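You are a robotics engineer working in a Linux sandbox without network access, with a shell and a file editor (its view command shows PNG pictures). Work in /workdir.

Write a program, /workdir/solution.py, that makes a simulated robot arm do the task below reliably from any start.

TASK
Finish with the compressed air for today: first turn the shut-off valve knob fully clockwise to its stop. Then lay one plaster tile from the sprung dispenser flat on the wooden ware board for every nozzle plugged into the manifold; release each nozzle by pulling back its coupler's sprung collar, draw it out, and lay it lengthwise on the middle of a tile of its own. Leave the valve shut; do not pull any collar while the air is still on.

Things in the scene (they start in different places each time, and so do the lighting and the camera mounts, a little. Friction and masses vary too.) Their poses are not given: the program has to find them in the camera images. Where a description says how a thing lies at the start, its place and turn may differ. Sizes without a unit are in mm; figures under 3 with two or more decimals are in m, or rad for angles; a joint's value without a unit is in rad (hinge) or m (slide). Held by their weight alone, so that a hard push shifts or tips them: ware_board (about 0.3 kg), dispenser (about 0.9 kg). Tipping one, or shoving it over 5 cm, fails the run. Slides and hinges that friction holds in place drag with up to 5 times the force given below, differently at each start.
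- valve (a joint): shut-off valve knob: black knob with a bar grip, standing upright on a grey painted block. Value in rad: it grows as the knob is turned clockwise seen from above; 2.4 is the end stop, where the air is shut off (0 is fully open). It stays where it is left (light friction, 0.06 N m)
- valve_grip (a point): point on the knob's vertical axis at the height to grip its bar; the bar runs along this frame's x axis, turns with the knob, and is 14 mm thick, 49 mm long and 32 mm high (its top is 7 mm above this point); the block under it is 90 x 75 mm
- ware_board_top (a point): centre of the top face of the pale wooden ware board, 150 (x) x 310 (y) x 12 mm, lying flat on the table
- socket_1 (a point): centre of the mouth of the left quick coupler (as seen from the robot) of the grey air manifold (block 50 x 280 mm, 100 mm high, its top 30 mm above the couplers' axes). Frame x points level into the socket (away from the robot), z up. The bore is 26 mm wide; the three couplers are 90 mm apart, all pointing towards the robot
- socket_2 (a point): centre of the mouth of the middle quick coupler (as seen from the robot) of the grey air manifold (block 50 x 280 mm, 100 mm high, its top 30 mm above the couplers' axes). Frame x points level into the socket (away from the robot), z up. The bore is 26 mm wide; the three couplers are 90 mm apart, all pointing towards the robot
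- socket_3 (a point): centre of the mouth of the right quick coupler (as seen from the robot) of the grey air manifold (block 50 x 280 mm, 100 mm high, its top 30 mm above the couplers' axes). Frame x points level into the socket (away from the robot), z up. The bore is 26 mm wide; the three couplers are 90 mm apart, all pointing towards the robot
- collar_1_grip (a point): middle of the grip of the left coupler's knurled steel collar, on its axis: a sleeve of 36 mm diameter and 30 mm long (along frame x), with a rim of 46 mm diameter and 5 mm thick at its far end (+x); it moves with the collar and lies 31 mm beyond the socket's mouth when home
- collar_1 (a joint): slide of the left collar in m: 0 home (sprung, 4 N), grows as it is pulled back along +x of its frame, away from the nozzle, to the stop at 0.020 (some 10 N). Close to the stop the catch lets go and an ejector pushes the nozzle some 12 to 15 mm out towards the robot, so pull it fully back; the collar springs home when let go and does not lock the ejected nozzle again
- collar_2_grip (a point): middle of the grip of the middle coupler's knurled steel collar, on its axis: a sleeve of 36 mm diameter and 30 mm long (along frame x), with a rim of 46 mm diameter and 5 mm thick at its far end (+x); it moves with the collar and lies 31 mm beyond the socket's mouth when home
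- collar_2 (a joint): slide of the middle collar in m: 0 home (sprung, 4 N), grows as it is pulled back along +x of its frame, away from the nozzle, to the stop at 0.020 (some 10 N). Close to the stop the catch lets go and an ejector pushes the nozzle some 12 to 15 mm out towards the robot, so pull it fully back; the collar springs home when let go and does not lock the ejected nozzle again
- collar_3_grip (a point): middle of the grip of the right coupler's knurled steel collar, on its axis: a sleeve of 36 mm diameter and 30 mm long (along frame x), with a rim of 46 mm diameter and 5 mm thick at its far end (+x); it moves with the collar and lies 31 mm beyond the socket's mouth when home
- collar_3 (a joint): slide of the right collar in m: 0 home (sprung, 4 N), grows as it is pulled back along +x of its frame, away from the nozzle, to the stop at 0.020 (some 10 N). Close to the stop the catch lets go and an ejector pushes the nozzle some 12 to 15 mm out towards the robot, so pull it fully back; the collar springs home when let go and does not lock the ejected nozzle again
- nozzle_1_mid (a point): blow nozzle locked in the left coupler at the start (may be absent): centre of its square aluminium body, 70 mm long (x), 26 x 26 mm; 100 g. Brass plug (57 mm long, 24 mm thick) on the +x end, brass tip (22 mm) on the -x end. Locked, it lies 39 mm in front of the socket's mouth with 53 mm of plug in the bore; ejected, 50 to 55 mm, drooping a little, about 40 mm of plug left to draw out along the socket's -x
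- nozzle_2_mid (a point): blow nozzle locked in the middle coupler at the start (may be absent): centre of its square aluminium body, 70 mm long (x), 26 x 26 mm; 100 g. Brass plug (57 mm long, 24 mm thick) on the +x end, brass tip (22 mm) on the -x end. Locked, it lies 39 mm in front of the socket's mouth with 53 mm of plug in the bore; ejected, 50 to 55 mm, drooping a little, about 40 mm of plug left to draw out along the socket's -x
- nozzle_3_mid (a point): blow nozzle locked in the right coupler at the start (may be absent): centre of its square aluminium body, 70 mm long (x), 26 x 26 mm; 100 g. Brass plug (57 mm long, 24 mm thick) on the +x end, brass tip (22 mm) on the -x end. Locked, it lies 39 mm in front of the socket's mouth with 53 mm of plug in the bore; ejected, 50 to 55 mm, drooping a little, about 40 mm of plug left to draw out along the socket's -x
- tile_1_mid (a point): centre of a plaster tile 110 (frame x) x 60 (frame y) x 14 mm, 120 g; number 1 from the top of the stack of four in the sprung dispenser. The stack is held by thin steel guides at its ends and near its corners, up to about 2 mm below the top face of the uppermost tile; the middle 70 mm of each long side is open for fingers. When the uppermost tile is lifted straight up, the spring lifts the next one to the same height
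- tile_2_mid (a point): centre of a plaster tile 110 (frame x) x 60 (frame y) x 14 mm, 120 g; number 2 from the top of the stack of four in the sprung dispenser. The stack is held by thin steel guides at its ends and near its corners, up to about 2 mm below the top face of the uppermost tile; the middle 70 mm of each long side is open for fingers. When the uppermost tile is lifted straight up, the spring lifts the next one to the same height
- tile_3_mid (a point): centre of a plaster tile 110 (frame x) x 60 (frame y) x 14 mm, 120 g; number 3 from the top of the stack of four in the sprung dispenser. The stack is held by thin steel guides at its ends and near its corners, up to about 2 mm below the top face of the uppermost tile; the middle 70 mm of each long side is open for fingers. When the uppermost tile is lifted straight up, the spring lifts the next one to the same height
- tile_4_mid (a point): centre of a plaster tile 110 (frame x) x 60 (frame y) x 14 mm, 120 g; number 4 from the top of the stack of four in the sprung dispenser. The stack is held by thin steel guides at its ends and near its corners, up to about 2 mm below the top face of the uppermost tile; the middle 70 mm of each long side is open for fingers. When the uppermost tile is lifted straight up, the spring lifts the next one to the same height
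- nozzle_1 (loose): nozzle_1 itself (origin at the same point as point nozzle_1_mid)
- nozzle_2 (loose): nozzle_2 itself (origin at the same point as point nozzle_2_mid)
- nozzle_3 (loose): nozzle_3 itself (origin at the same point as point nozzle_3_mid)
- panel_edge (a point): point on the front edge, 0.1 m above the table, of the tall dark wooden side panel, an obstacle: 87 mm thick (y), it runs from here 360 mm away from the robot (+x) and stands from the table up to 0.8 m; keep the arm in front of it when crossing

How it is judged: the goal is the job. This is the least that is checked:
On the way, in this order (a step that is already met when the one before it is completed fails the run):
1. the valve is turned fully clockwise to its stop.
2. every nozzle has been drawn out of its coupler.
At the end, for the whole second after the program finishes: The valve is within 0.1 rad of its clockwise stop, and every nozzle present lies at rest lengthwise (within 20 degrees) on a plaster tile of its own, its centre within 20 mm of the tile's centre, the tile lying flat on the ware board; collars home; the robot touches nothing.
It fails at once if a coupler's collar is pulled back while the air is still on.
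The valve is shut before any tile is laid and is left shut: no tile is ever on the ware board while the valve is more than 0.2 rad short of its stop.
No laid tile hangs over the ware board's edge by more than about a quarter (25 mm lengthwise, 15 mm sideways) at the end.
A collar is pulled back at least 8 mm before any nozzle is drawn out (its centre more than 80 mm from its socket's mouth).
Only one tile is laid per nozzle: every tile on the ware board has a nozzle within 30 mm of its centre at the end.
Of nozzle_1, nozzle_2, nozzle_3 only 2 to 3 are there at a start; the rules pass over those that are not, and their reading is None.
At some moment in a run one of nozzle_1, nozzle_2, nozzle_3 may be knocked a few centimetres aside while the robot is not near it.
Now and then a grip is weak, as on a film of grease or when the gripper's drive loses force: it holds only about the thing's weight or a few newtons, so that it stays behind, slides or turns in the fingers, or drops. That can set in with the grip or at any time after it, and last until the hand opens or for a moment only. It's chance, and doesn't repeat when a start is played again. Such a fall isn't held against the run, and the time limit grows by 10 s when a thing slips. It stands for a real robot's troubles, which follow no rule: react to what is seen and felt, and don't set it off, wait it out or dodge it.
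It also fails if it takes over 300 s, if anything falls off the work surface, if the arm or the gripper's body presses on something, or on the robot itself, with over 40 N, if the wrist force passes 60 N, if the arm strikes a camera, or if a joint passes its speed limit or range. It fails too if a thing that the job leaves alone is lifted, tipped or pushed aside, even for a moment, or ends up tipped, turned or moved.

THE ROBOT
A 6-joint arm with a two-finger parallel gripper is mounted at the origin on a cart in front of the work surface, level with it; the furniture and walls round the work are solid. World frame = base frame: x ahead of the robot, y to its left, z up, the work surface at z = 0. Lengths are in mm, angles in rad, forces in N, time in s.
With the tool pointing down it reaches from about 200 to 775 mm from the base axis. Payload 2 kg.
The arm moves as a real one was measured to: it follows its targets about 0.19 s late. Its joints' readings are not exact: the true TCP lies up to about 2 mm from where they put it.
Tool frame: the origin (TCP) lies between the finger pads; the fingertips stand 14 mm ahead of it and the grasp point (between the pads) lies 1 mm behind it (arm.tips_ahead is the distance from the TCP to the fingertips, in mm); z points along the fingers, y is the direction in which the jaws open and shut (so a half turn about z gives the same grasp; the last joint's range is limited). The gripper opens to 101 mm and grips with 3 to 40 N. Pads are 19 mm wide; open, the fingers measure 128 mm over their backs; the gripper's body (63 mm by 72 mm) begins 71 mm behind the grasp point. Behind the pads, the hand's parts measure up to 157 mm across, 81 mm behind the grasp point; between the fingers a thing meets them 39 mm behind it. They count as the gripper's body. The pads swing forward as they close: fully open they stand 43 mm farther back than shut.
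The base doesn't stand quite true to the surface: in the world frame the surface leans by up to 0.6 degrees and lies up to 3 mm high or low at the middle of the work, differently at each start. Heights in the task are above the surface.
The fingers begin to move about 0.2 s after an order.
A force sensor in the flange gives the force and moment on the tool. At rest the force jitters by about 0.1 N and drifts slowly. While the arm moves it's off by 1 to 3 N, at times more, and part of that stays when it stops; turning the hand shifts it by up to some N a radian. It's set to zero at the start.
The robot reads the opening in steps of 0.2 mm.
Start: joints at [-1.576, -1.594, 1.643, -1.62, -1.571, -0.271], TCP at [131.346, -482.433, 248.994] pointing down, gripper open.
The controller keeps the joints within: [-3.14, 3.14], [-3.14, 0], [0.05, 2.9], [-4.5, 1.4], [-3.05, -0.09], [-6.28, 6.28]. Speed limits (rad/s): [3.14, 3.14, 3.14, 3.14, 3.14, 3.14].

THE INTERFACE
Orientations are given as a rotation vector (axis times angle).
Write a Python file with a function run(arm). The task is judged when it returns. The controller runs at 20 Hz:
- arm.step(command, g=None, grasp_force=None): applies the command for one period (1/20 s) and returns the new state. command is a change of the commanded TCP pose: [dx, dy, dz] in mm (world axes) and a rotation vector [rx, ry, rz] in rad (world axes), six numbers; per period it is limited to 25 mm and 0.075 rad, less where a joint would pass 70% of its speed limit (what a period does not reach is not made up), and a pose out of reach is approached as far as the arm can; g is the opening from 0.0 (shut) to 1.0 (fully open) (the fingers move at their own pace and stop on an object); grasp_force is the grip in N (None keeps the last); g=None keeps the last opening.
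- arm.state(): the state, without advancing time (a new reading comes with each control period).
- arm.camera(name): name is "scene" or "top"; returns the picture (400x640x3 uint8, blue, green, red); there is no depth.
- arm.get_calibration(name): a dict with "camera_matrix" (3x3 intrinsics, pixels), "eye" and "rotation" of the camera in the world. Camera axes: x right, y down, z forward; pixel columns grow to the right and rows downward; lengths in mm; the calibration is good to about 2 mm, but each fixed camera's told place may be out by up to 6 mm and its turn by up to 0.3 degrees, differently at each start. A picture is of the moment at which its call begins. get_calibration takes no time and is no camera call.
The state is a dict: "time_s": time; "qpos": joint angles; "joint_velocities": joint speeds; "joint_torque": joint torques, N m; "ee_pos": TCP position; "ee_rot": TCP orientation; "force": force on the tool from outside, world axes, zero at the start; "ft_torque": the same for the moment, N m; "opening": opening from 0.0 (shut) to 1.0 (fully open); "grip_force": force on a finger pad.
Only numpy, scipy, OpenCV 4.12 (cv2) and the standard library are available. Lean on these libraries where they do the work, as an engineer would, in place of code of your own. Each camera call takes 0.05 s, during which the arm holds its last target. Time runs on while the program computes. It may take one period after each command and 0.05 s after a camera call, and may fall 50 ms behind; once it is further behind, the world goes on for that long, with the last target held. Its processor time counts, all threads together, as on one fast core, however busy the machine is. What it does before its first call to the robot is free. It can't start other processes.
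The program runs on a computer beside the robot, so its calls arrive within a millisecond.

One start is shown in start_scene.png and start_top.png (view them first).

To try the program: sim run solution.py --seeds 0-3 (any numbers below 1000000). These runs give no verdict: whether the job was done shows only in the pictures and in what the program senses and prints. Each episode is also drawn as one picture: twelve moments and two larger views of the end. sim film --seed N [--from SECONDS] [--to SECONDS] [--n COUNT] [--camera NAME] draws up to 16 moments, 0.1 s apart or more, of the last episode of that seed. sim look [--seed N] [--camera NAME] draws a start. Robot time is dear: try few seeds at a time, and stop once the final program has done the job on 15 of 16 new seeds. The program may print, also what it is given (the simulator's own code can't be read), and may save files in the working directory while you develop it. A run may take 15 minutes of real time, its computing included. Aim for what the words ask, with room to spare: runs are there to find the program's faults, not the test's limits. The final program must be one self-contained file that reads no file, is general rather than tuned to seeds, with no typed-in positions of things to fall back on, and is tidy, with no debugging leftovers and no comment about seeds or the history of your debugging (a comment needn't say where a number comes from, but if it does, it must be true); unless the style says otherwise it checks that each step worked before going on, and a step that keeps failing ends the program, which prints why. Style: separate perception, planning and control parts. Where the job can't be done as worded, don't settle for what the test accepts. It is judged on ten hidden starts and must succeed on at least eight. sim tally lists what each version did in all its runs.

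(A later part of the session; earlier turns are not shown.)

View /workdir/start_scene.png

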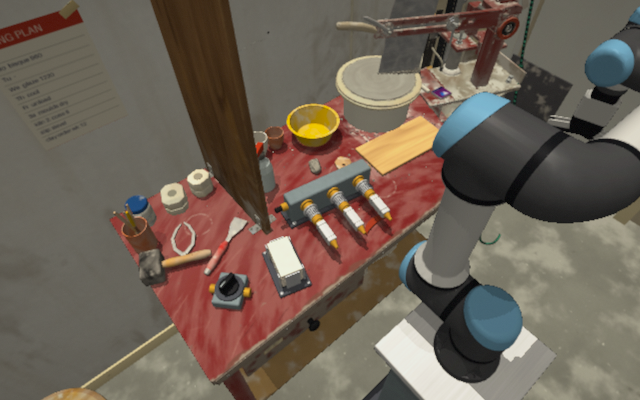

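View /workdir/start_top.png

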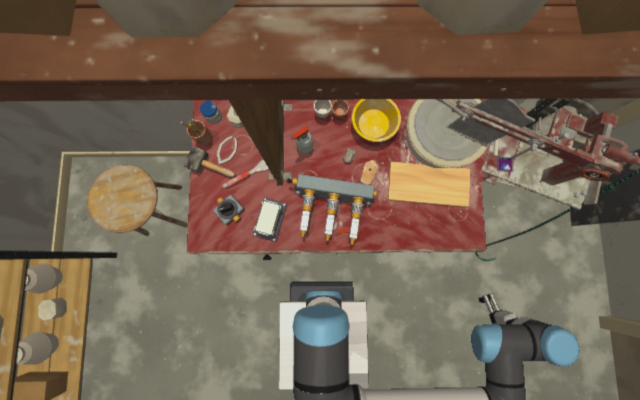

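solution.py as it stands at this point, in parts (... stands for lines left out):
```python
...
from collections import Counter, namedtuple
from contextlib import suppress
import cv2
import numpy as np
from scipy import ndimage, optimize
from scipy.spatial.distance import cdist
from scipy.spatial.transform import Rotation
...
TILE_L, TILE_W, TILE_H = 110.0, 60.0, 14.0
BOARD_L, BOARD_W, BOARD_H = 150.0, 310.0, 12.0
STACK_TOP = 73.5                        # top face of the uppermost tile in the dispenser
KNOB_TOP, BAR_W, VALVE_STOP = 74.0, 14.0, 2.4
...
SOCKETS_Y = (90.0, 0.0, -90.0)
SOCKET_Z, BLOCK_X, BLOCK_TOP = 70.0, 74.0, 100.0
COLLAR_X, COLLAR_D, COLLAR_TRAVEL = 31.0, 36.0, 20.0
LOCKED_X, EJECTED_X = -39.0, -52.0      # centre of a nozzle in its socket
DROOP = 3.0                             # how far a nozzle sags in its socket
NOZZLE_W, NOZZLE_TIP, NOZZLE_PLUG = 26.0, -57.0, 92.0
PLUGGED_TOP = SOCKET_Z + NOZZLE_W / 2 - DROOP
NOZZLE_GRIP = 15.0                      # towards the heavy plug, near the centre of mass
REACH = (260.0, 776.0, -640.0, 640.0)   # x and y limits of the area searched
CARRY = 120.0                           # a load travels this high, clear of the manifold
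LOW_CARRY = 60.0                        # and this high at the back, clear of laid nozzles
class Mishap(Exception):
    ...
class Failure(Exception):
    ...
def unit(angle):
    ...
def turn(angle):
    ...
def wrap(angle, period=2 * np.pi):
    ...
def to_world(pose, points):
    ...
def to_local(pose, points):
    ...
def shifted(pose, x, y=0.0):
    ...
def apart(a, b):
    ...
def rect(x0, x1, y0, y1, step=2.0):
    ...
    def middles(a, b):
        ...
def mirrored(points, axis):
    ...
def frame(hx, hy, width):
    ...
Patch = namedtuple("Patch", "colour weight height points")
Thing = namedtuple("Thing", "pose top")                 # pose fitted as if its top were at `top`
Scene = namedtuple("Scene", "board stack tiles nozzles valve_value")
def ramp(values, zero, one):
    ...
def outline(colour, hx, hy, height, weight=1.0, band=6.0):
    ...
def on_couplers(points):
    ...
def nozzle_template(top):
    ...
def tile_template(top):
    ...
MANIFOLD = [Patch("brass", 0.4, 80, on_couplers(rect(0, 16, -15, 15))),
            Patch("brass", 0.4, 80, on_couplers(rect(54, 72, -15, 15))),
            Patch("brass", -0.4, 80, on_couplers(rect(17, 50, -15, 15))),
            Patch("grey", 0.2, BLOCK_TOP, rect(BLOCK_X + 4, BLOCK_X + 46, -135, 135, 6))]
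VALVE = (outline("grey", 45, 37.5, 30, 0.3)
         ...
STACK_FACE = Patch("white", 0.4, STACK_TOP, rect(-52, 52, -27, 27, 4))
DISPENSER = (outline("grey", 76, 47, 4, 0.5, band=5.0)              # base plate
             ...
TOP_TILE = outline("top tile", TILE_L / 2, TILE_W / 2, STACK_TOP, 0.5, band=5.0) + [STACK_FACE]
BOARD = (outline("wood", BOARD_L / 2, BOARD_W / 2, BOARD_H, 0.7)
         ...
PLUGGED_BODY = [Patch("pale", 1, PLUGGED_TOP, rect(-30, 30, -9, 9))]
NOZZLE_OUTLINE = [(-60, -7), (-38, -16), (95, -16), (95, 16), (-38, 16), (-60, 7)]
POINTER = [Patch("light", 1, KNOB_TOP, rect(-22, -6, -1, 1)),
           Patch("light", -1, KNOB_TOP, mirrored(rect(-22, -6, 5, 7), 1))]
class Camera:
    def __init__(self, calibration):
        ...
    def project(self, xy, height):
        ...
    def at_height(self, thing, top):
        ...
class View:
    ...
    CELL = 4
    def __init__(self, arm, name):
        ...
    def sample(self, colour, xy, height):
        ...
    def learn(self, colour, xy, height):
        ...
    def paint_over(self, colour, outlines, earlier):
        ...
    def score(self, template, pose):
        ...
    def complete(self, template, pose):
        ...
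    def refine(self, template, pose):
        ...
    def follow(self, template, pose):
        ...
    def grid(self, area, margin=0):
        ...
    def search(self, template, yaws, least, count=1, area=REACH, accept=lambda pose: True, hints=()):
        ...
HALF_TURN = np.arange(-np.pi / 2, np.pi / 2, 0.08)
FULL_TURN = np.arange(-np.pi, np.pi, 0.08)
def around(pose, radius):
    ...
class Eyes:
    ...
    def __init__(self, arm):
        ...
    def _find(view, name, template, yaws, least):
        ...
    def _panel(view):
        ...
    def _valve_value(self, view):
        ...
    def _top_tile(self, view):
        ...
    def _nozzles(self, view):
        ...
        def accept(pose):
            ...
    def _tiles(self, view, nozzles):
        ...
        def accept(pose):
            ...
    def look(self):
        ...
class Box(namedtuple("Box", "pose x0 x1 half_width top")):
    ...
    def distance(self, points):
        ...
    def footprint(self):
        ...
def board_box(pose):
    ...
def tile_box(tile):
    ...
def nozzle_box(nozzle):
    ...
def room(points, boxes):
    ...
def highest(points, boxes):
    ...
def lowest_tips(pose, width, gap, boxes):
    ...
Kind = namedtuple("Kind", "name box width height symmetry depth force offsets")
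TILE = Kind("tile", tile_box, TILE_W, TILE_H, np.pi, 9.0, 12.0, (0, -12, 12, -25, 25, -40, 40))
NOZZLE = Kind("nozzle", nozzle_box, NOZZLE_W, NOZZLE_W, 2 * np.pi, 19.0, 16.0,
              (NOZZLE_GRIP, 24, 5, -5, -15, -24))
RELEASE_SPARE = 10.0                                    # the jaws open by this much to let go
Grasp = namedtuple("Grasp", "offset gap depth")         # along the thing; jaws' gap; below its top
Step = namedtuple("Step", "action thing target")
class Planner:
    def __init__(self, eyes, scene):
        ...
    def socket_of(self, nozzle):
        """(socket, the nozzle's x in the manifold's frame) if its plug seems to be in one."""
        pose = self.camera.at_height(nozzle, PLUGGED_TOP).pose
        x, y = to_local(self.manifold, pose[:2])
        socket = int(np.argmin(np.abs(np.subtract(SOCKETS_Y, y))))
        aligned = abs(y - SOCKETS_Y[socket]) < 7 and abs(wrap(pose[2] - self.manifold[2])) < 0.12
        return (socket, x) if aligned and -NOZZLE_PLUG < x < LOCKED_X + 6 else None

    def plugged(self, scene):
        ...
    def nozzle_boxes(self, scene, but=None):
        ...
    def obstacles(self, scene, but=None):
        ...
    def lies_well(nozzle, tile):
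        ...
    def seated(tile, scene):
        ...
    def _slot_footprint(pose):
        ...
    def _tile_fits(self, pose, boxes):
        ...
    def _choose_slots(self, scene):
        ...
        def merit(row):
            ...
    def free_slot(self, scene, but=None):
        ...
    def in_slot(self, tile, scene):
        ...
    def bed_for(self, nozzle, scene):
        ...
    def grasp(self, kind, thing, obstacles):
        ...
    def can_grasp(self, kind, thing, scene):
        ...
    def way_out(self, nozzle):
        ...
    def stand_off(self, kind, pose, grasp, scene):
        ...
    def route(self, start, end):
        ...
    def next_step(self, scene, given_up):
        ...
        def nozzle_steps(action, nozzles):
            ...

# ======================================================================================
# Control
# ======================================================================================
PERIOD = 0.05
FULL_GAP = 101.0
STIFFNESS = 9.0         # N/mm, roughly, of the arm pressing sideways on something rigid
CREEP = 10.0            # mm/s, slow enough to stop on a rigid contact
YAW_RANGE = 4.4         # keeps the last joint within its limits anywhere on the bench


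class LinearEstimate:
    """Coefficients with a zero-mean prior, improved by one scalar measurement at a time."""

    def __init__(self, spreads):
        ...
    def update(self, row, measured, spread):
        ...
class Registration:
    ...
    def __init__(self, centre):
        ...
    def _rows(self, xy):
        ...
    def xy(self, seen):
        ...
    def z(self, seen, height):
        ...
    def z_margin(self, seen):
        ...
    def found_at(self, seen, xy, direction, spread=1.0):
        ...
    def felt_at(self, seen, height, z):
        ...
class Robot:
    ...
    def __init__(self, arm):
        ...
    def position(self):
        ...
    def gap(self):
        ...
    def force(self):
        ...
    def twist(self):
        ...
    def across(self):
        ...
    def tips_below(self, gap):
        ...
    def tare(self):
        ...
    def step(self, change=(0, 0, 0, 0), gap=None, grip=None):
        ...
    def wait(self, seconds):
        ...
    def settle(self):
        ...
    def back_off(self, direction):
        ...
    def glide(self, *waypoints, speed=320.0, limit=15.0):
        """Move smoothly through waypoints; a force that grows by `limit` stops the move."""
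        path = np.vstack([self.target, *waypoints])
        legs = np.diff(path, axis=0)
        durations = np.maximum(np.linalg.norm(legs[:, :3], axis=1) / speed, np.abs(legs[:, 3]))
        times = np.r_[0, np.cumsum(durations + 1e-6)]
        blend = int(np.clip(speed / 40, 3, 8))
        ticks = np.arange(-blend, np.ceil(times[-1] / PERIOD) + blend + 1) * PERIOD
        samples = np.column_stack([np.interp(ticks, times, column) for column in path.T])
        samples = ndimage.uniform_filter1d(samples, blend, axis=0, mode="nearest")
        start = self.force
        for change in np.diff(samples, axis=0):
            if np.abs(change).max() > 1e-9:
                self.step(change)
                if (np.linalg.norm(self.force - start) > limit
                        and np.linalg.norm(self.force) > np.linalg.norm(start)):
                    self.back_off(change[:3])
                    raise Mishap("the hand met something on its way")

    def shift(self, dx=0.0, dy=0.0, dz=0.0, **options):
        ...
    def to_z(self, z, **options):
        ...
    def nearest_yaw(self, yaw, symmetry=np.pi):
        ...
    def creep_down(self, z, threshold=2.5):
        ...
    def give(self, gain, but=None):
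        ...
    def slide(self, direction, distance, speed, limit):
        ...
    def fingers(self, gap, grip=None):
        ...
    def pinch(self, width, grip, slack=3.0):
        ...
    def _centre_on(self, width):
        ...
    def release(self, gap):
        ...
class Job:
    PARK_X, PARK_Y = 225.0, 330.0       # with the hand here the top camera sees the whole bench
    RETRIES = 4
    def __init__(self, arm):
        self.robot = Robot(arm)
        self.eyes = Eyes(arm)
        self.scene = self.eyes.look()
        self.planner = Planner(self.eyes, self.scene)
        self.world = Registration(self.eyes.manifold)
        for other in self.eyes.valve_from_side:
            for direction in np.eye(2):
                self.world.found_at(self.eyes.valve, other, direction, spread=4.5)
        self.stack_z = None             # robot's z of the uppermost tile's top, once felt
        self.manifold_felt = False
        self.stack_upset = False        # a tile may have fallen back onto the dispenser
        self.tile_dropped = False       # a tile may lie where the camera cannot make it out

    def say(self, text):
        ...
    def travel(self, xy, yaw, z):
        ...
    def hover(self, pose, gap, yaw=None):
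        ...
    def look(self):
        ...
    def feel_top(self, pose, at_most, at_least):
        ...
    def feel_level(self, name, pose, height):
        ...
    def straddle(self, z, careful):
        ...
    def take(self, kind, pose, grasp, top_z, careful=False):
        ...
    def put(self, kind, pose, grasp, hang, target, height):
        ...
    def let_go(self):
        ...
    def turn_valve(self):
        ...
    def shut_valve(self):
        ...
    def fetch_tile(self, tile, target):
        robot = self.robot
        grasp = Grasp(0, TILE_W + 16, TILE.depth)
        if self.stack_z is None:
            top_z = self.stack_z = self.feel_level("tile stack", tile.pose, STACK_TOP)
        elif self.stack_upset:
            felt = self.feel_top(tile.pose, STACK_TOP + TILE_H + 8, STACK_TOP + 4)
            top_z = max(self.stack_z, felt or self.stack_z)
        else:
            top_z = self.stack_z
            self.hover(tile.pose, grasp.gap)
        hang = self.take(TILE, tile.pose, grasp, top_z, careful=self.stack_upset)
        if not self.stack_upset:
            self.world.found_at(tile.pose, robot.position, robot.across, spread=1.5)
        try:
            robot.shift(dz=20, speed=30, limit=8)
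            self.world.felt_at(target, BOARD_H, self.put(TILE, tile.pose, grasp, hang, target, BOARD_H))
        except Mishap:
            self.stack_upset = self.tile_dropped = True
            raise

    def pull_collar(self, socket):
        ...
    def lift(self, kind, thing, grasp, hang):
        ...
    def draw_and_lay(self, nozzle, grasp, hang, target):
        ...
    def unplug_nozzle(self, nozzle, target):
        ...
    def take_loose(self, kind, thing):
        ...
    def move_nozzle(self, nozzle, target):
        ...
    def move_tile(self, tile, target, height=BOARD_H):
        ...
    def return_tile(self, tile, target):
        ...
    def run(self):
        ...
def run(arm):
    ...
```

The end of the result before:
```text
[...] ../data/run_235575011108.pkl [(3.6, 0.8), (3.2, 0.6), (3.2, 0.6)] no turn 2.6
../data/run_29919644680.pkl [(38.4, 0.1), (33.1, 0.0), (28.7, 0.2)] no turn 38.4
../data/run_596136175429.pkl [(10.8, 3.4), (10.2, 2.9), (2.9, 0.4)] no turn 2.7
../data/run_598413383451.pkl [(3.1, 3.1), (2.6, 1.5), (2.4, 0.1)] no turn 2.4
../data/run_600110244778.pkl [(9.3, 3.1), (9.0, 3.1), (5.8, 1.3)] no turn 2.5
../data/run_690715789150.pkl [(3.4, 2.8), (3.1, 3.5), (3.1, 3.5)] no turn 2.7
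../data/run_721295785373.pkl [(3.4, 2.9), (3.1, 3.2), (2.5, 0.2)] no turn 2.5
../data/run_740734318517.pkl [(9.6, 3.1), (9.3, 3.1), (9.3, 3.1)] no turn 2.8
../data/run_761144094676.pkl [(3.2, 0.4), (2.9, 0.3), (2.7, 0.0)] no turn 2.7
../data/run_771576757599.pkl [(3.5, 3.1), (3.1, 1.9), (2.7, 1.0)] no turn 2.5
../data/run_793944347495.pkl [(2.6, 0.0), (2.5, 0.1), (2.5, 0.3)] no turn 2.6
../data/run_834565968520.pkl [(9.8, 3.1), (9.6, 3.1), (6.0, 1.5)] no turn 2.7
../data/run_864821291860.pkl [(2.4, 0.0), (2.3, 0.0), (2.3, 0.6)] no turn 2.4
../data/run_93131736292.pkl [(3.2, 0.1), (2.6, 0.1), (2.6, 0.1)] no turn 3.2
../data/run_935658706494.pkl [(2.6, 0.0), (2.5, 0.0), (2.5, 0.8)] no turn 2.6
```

```bash
cd /workdir && python3 - <<'E'
s=open('solution.py').read()
old='''                if (np.linalg.norm(self.force - start) > limit
'''
new='''                drift = FORCE_DRIFT * abs(self.target[3] - path[0, 3])
                if (np.linalg.norm(self.force - start) > limit + drift
'''
assert old in s; s=s.replace(old,new)
s=s.replace('''CREEP = 10.0 ''','''FORCE_DRIFT = 3.0       # N/rad by which the force reading may shift as the hand turns
CREEP = 10.0 ''')
open('solution.py','w').write(s)
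E
cat > dev/faults.json <<'E'
{"5":[["fetch_tile/put/travel/to_z",1,3,"drop"],["unplug_nozzle/draw_and_lay/put/travel/glide",2,25,"drop"]],
 "11":[["fetch_tile/put/travel/glide",2,36,"drop"],["unplug_nozzle/draw_and_lay/lift",1,8,"drop"]],
 "13":[["fetch_tile/put/travel/glide",1,8,"drop"],["unplug_nozzle/draw_and_lay/put/glide",1,6,"drop"]]}
E
sim run dev/inject.py --seeds 5,11,13 2>&1 | cut -c1-230
```

```text
seed 5: ran (227.54 s, 9.79 s of it while the program computed)
  peaks (forces smoothed over 0.04 s; joint_speed as a share of its limit): {'wrist_N': 23.62, 'joint_speed': 0.45}
  printed:
      0.0 s  shut valve
       look 17.8 valve 2.48 stack [0. 0. 0.] tiles noz s1:-39 s0:-39 s2:-39
     17.8 s  fetch tile
       INJECT drop fetch_tile/put/travel/to_z/shift/glide [437.86 357.04  89.3 ]
     26.9 s  fetch tile: the load slipped out of the fingers
       look 29.1 valve 2.48 stack [0. 0. 0.] tiles noz s1:-39 s0:-39 s2:-39
     29.1 s  fetch tile
       look 53.5 valve 2.48 stack [0. 0. 0.] tiles [ -9.94 -97.57  -0.  ] noz s1:-39 s0:-39 s2:-39
     53.5 s  fetch tile
       look 79.3 valve 2.48 stack [0. 0. 0.] tiles [-10.36   3.19  -0.  ] [ -9.96 -97.51  -0.01] noz s1:-39 s0:-39 s2:-38
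     79.3 s  fetch tile
       look 105.0 valve 2.48 stack [0. 0. 0.] tiles [-10.93 104.56   0.  ] [-10.35   3.22  -0.01] [-10.03 -97.53  -0.01] noz s1:-39 s0:-39 s2:-38
    105.0 s  unplug nozzle
       look 141.5 valve 2.48 stack [0. 0. 0.] tiles [-10.93 104.56   0.  ] [-10.36   3.19  -0.  ] [ -9.96 -97.51  -0.  ] noz [ -9.88 -93.17   3.12] s1:-39 s0:-39
    141.5 s  unplug nozzle
       INJECT drop unplug_nozzle/draw_and_lay/put/travel/glide [ 445.2  -145.57  134.83]
    164.7 s  unplug nozzle: the load slipped out of the fingers
       look 166.9 valve 2.48 stack [0. 0. 0.] tiles [-10.94 104.53   0.  ] [-10.36   3.19  -0.  ] [ -9.98 -97.56  -0.  ] noz [-199.44  174.99    0.04] [ -9.86 -93.23   3.13] s0:-39
    166.9 s  move nozzle
       look 191.8 valve 2.48 stack [0. 0. 0.] tiles [-10.36   3.19  -0.  ] [-10.91 104.59   0.  ] [ -9.96 -97.51  -0.  ] noz [-11.04 106.84  -3.15] [ -9.85 -93.18   3.12] s0:-39
    191.8 s  unplug nozzle
       look 224.2 valve 2.48 stack [0. 0. 0.] tiles [-10.9  104.59   0.  ] [-10.37   3.23  -0.01] [ -9.96 -97.51  -0.  ] noz [-10.34   6.91   3.12] [-11.   106.86  -3.15] [ -9.86 -93.16   3.12]
       look 225.2 valve 2.48 stack [0. 0. 0.] tiles [-10.93 104.57   0.  ] [-10.39   3.24  -0.01] [ -9.96 -97.51  -0.  ] noz [-10.33   6.86   3.12] [-11.04 106.84  -3.15] [ -9.87 -93.24   3.13]
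    Done: the valve is shut and 3 nozzles lie on their tiles.
    reg [ 1.38 -0.95 -0.78  0.63] [-0.7  -5.71  3.45] slots [(-8, -102), (-8, 0), (-8, 102)]
    /workdir/data/run_99369246127.pkl
seed 11: ran (217.54 s, 9.24 s of it while the program computed)
  peaks (forces smoothed over 0.04 s; joint_speed as a share of its limit): {'wrist_N': 23.81, 'joint_speed': 0.4}
  printed:
      0.0 s  shut valve
       look 19.4 valve 2.44 stack [0. 0. 0.] tiles noz s0:-39 s2:-39 s1:-38
     19.4 s  fetch tile
       look 39.3 valve 2.44 stack [0. 0. 0.] tiles [ -8.29 -98.83  -0.01] noz s2:-35 s0:-39 s1:-38
     39.3 s  fetch tile
       INJECT drop fetch_tile/put/travel/glide [ 477.88 -190.28  126.33]
     48.5 s  fetch tile: the load slipped out of the fingers
       look 50.9 valve 2.44 stack [0. 0. 0.] tiles [ -8.19 -98.98  -0.  ] [  0.27 129.48   0.06] noz s2:-35 s0:-39 s1:-38
     50.9 s  move tile
       look 72.6 valve 2.44 stack [0. 0. 0.] tiles [ -8.34 -99.33  -0.01] [-7.47  2.65  0.01] noz s2:-35 s0:-39 s1:-38
     72.6 s  fetch tile
       look 96.2 valve 2.44 stack [0. 0. 0.] tiles [ -8.31 -99.32  -0.01] [ -8.76 104.22  -0.  ] [-7.31  2.65  0.01] noz s2:-35 s0:-39 s1:-38
     96.2 s  unplug nozzle
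       INJECT drop unplug_nozzle/draw_and_lay/lift/shift/glide [ 392.47 -170.56   73.3 ]
    121.6 s  unplug nozzle: the load slipped out of the fingers
       look 124.0 valve 2.44 stack [0. 0. 0.] tiles [ -8.34 -99.35  -0.01] [ -8.78 104.29  -0.  ] [-7.4   2.64  0.01] noz [-95.29 252.68  -0.2 ] s0:-39 s1:-38
    124.0 s  move nozzle
       look 148.6 valve 2.44 stack [0. 0. 0.] tiles [ -8.34 -99.32  -0.01] [ -8.38 104.37  -0.  ] [-7.43  2.65  0.01] noz [ -8.38 105.44  -3.15] s0:-39 s1:-38
    148.6 s  unplug nozzle
       look 181.4 valve 2.44 stack [0. 0. 0.] tiles [ -8.37 104.36  -0.  ] [-7.41  2.64  0.01] [ -8.3  -99.27  -0.01] noz [ -7.29 -99.36  -3.16] [ -8.39 105.33  -3.15] s0:-39
    181.4 s  unplug nozzle
       look 214.2 valve 2.44 stack [0. 0. 0.] tiles [ -8.38 104.4   -0.  ] [ -8.22 -99.23  -0.01] [-7.11  2.69  0.  ] noz [ -7.3  -99.37  -3.16] [-6.47  2.5  -3.15] [ -8.38 105.35  -3.14]
       look 215.2 valve 2.44 stack [0. 0. 0.] tiles [ -8.43 104.34  -0.  ] [ -8.29 -99.26  -0.01] [-7.11  2.69  0.  ] noz [ -7.32 -99.35  -3.16] [-6.56  2.5  -3.15] [ -8.37 105.4   -3.15]
    Done: the valve is shut and 3 nozzles lie on their tiles.
    reg [ 7.67 -0.9   2.48 -1.31] [-2.41  1.27 -2.87] slots [(-8, -102), (-8, 0), (-8, 102)]
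    /workdir/data/run_83850392821.pkl
seed 13: ran (167.24 s, 7.39 s of it while the program computed)
  peaks (forces smoothed over 0.04 s; joint_speed as a share of its limit): {'wrist_N': 24.89, 'joint_speed': 0.35}
  printed:
      0.0 s  shut valve
       look 19.3 valve 2.46 stack [0. 0. 0.] tiles noz s1:-39 s2:-40
     19.3 s  fetch tile
       INJECT drop fetch_tile/put/travel/glide [501.84  48.99 127.87]
     29.0 s  fetch tile: the load slipped out of the fingers
       look 31.5 valve 2.44 stack [0. 0. 0.] tiles [ 28.79 308.13   0.36] noz s1:-39 s2:-40
     31.5 s  fetch tile
       look 54.3 valve 2.44 stack [0. 0. 0.] tiles [ -9.39 -52.19  -0.  ] [ 28.79 308.12   0.36] noz s1:-39 s2:-40
     54.3 s  fetch tile
       look 76.8 valve 2.44 stack [0. 0. 0.] tiles [-8.24 49.82 -0.  ] [ -9.38 -52.16  -0.  ] [ 28.82 308.12   0.36] noz s1:-39 s2:-40
     76.8 s  unplug nozzle
       INJECT drop unplug_nozzle/draw_and_lay/put/glide [ 420.6  -418.21  129.27]
       look 112.8 valve 2.46 stack [0. 0. 0.] tiles [-8.24 49.82 -0.  ] [ -8.14 -52.31   0.  ] [ 28.84 308.09   0.36] noz [-45.31 -53.25  -3.15] s1:-39
    112.8 s  move nozzle
       look 132.6 valve 2.46 stack [0. 0. 0.] tiles [-8.24 49.82 -0.  ] [ -8.37 -52.31   0.  ] [ 28.8  308.12   0.36] noz [ -8.5  -52.89  -3.14] s1:-39
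    132.6 s  unplug nozzle
       look 163.9 valve 2.46 stack [0. 0. 0.] tiles [-8.27 49.88 -0.  ] [ -8.35 -52.25   0.  ] [ 29.49 306.6    0.39] noz [ -8.48 -52.82  -3.14] [-5.36 49.52 -3.15]
       look 164.9 valve 2.46 stack [0. 0. 0.] tiles [-8.21 49.89 -0.  ] [ -8.23 -52.27   0.  ] [ 29.41 306.57   0.39] noz [ -8.49 -52.87  -3.15] [-5.33 49.41 -3.15]
    Done: the valve is shut and 2 nozzles lie on their tiles.
    A dropped tile still lies on the bench.
    reg [-3.86 -3.75 -1.16  1.11] [ 0.35 -3.66  1.94] slots [(-8, -52), (-8, 50)]
    /workdir/data/run_46445548738.pkl
seed 5 drawn, picture: /workdir/pics/film_87_5.png
seed 11 drawn, picture: /workdir/pics/film_87_11.png
seed 13 drawn, picture: /workdir/pics/film_87_13.png
3 run
```

```bash
cd /workdir && python3 - <<'E'
s=open('solution.py').read()
s=s.replace("-NOZZLE_PLUG < x < LOCKED_X + 6","-NOZZLE_PLUG < x < LOCKED_X + 10")
old='''            self.stack_upset = self.tile_dropped = True
            raise
'''
assert old in s
s=s.replace(old,old+"        self.stack_upset = False\n")
open('solution.py','w').write(s)
E
python3 -m pyflakes solution.py 2>&1 | head; awk 'length>112' solution.py; sim run solution.py --seeds 1001-1004 2>&1 | cut -c1-200
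```

```text
            shares_part = any(cdist(to_world(pose, parts), to_world(other, parts)).min() < 21 for other in found)
                    or lowest_tips(shifted(on_way, grasp.offset), kind.width, kind.width + 6, tall) > LOW_CARRY):
seed 1001: ran (111.49 s, 5.29 s of it while the program computed)
  peaks (forces smoothed over 0.04 s; joint_speed as a share of its limit): {'wrist_N': 24.12, 'joint_speed': 0.38}
  printed:
      0.0 s  shut valve
     17.5 s  fetch tile
     35.6 s  fetch tile
     51.0 s  unplug nozzle
     80.7 s  unplug nozzle
     92.5 s  the grip is weak
    Done: the valve is shut and 2 nozzles lie on their tiles.
seed 1002: ran (153.73 s, 7.08 s of it while the program computed)
  peaks (forces smoothed over 0.04 s; joint_speed as a share of its limit): {'wrist_N': 23.64, 'joint_speed': 0.36}
  printed:
      0.0 s  shut valve
     17.8 s  fetch tile
     36.9 s  fetch tile
     54.2 s  fetch tile
     71.4 s  unplug nozzle
     99.7 s  unplug nozzle
    124.9 s  unplug nozzle
    Done: the valve is shut and 3 nozzles lie on their tiles.
seed 1003: ran (157.38 s, 8.23 s of it while the program computed)
  peaks (forces smoothed over 0.04 s; joint_speed as a share of its limit): {'wrist_N': 24.07, 'joint_speed': 0.37}
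  printed:
      0.0 s  shut valve
     17.8 s  fetch tile
     37.6 s  fetch tile
     55.1 s  unplug nozzle
     84.9 s  fetch tile
    101.9 s  unplug nozzle
    128.2 s  unplug nozzle
    Done: the valve is shut and 3 nozzles lie on their tiles.
seed 1004: ran (112.03 s, 4.93 s of it while the program computed)
  peaks (forces smoothed over 0.04 s; joint_speed as a share of its limit): {'wrist_N': 24.66, 'joint_speed': 0.37}
  printed:
      0.0 s  shut valve
     16.6 s  fetch tile
     36.7 s  fetch tile
     54.1 s  unplug nozzle
     83.7 s  unplug nozzle
    Done: the valve is shut and 2 nozzles lie on their tiles.
seed 1001 drawn, picture: /workdir/pics/film_91_1001.png
seed 1002 drawn, picture: /workdir/pics/film_91_1002.png
seed 1003 drawn, picture: /workdir/pics/film_91_1003.png
seed 1004 drawn, picture: /workdir/pics/film_91_1004.png
4 run
```

```bash
cd /workdir && cat > dev/ends.py <<'E'
import sys,glob,cv2,numpy as np,re
ims=[]
for s in sys.argv[1:]:
    f=max(glob.glob(f'/workdir/pics/film_*_{s}.png'),key=lambda f:int(f.split('_')[-2])); im=cv2.imread(f)[675:]
    a=cv2.resize(im[110:300,140:500],None,fx=2.2,fy=2.2,interpolation=cv2.INTER_CUBIC); b=cv2.resize(im[70:370,760:1120],(502,a.shape[0]),interpolation=cv2.INTER_CUBIC)
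    r=np.hstack([a,b]); cv2.putText(r,s,(5,22),0,.8,(0,255,255),2); ims.append(r)
cv2.imwrite('/tmp/ends.png',np.vstack(ims))
E
python3 dev/ends.py 1001 1002 1003 1004
```

View /tmp/ends.png

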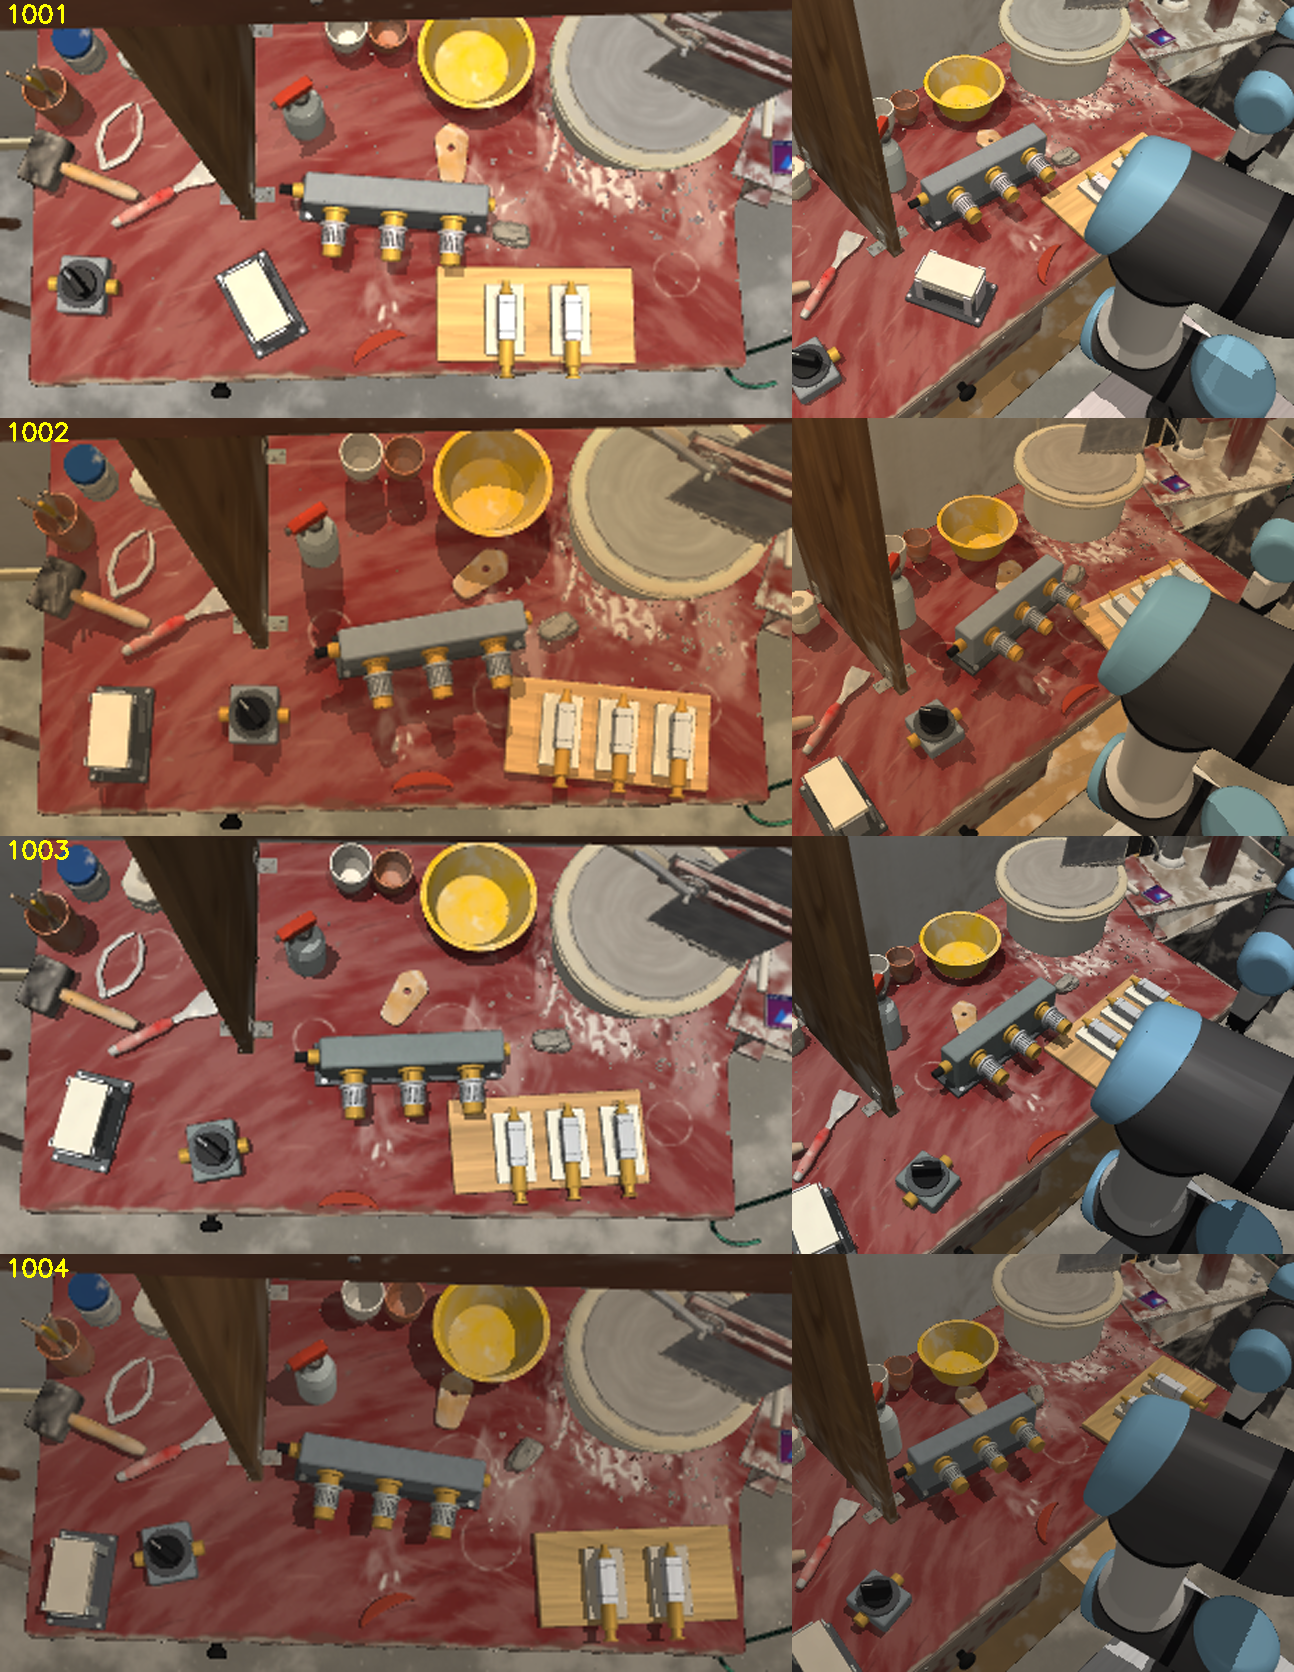

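```bash
cd /workdir && python3 - <<'E'
import ast,re,collections
s=open('solution.py').read(); t=ast.parse(s)
names=set()
for n in ast.walk(t):
    if isinstance(n,(ast.FunctionDef,ast.ClassDef)): names.add(n.name)
    if isinstance(n,ast.Name) and isinstance(n.ctx,ast.Store): names.add(n.id)
    if isinstance(n,ast.Attribute) and isinstance(n.ctx,ast.Store): names.add(n.attr)
    if isinstance(n,ast.alias): names.add(n.asname or n.name)
print([n for n in names if len(re.findall(r'\b'+n+r'\b',s))<2])
print(re.findall(r'(?i)seed|debug|open\(|pickle',s))
E
sim run solution.py --seeds 1005-1008 2>&1 | cut -c1-200; python3 dev/ends.py 1005 1006 1007 1008
```

View /tmp/ends.png

```text
[]
[]
seed 1005: ran (157.26 s, 6.96 s of it while the program computed)
  peaks (forces smoothed over 0.04 s; joint_speed as a share of its limit): {'wrist_N': 23.89, 'joint_speed': 0.36}
  printed:
      0.0 s  shut valve
     17.9 s  fetch tile
     38.3 s  fetch tile
     56.2 s  fetch tile
     73.8 s  unplug nozzle
    102.5 s  unplug nozzle
    128.0 s  unplug nozzle
    Done: the valve is shut and 3 nozzles lie on their tiles.
seed 1006: ran (152.55 s, 6.85 s of it while the program computed)
  peaks (forces smoothed over 0.04 s; joint_speed as a share of its limit): {'wrist_N': 23.96, 'joint_speed': 0.37}
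  printed:
      0.0 s  shut valve
     17.6 s  fetch tile
     25.1 s  the grip is weak
     26.6 s  the grip is weak
     39.7 s  fetch tile
     55.6 s  fetch tile
     71.1 s  unplug nozzle
     99.4 s  unplug nozzle
    124.5 s  unplug nozzle
    Done: the valve is shut and 3 nozzles lie on their tiles.
seed 1007: ran (109.55 s, 4.9 s of it while the program computed)
  peaks (forces smoothed over 0.04 s; joint_speed as a share of its limit): {'wrist_N': 24.17, 'joint_speed': 0.38}
  printed:
      0.0 s  shut valve
     18.1 s  fetch tile
     36.5 s  fetch tile
     53.2 s  unplug nozzle
     81.5 s  unplug nozzle
    Done: the valve is shut and 2 nozzles lie on their tiles.
seed 1008: ran (152.12 s, 6.72 s of it while the program computed)
  peaks (forces smoothed over 0.04 s; joint_speed as a share of its limit): {'wrist_N': 24.27, 'joint_speed': 0.34}
  printed:
      0.0 s  shut valve
     18.0 s  fetch tile
     36.6 s  fetch tile
     53.2 s  unplug nozzle
     81.6 s  unplug nozzle
    106.9 s  fetch tile
    123.2 s  unplug nozzle
    Done: the valve is shut and 3 nozzles lie on their tiles.
seed 1005 drawn, picture: /workdir/pics/film_95_1005.png
seed 1006 drawn, picture: /workdir/pics/film_95_1006.png
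seed 1007 drawn, picture: /workdir/pics/film_95_1007.png
seed 1008 drawn, picture: /workdir/pics/film_95_1008.png
4 run
```

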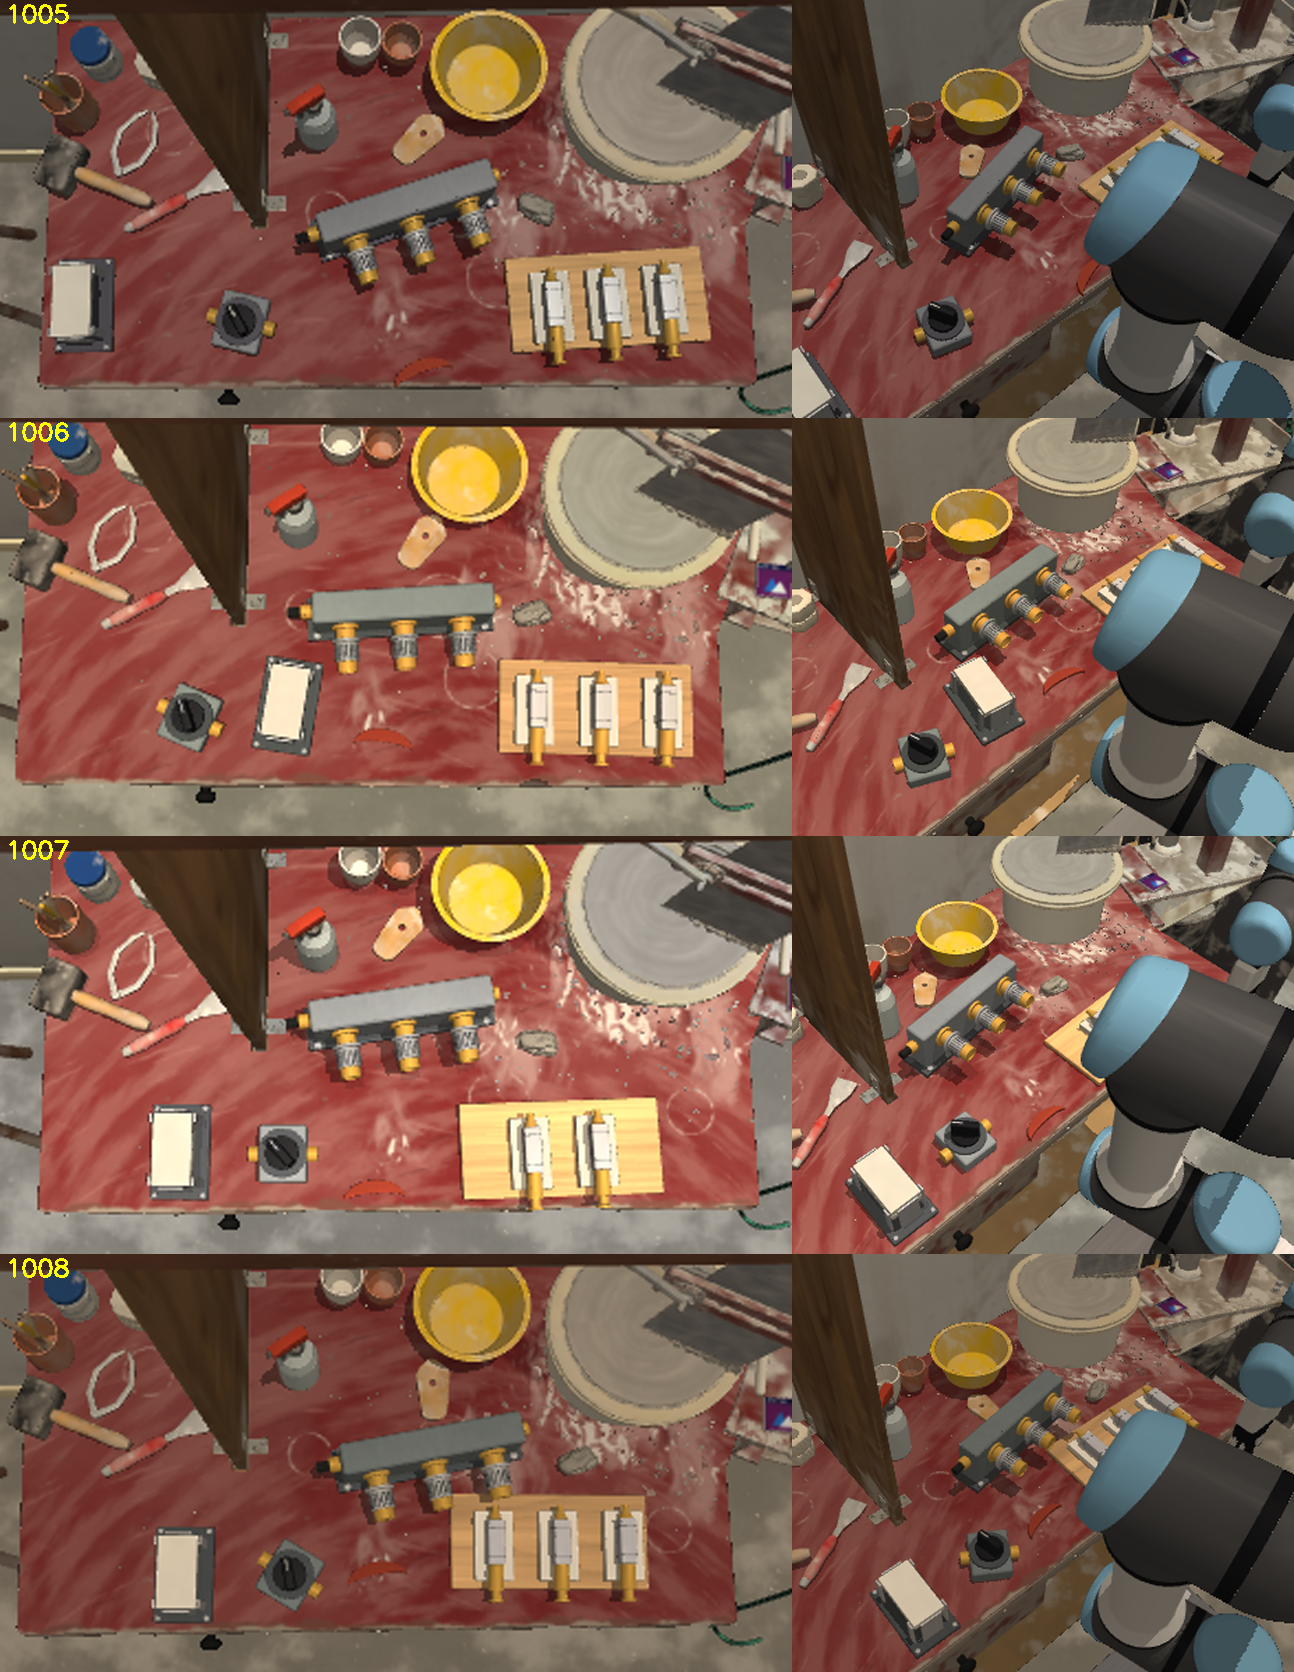

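```bash
cd /workdir && sim run solution.py --seeds 1009-1012 2>&1 | cut -c1-200; python3 dev/ends.py 1009 1010 1011 1012
```

View /tmp/ends.png

```text
seed 1009: ran (194.53 s, 8.38 s of it while the program computed)
  peaks (forces smoothed over 0.04 s; joint_speed as a share of its limit): {'wrist_N': 25.63, 'joint_speed': 0.41}
  printed:
      0.0 s  shut valve
     18.0 s  fetch tile
     38.0 s  fetch tile
     56.1 s  fetch tile
     64.5 s  fetch tile: the load slipped out of the fingers
     67.0 s  move tile
     93.2 s  unplug nozzle
    128.0 s  unplug nozzle
    159.6 s  unplug nozzle
    Done: the valve is shut and 3 nozzles lie on their tiles.
seed 1010: ran (156.52 s, 7.37 s of it while the program computed)
  peaks (forces smoothed over 0.04 s; joint_speed as a share of its limit): {'wrist_N': 23.29, 'joint_speed': 0.36}
  printed:
      0.0 s  shut valve
     18.1 s  fetch tile
     38.3 s  fetch tile
     56.4 s  fetch tile
     74.1 s  unplug nozzle
    102.4 s  unplug nozzle
    127.8 s  unplug nozzle
    Done: the valve is shut and 3 nozzles lie on their tiles.
seed 1011: ran (109.79 s, 5.29 s of it while the program computed)
  peaks (forces smoothed over 0.04 s; joint_speed as a share of its limit): {'wrist_N': 23.61, 'joint_speed': 0.35}
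  printed:
      0.0 s  shut valve
     18.5 s  fetch tile
     36.7 s  unplug nozzle
     66.0 s  fetch tile
     81.6 s  unplug nozzle
    Done: the valve is shut and 2 nozzles lie on their tiles.
seed 1012: ran (153.67 s, 6.87 s of it while the program computed)
  peaks (forces smoothed over 0.04 s; joint_speed as a share of its limit): {'wrist_N': 23.67, 'joint_speed': 0.37}
  printed:
      0.0 s  shut valve
     17.4 s  fetch tile
     36.9 s  fetch tile
     54.7 s  fetch tile
     72.2 s  unplug nozzle
    100.2 s  unplug nozzle
    125.2 s  unplug nozzle
    Done: the valve is shut and 3 nozzles lie on their tiles.
seed 1009 drawn, picture: /workdir/pics/film_99_1009.png
seed 1010 drawn, picture: /workdir/pics/film_99_1010.png
seed 1011 drawn, picture: /workdir/pics/film_99_1011.png
seed 1012 drawn, picture: /workdir/pics/film_99_1012.png
4 run
```

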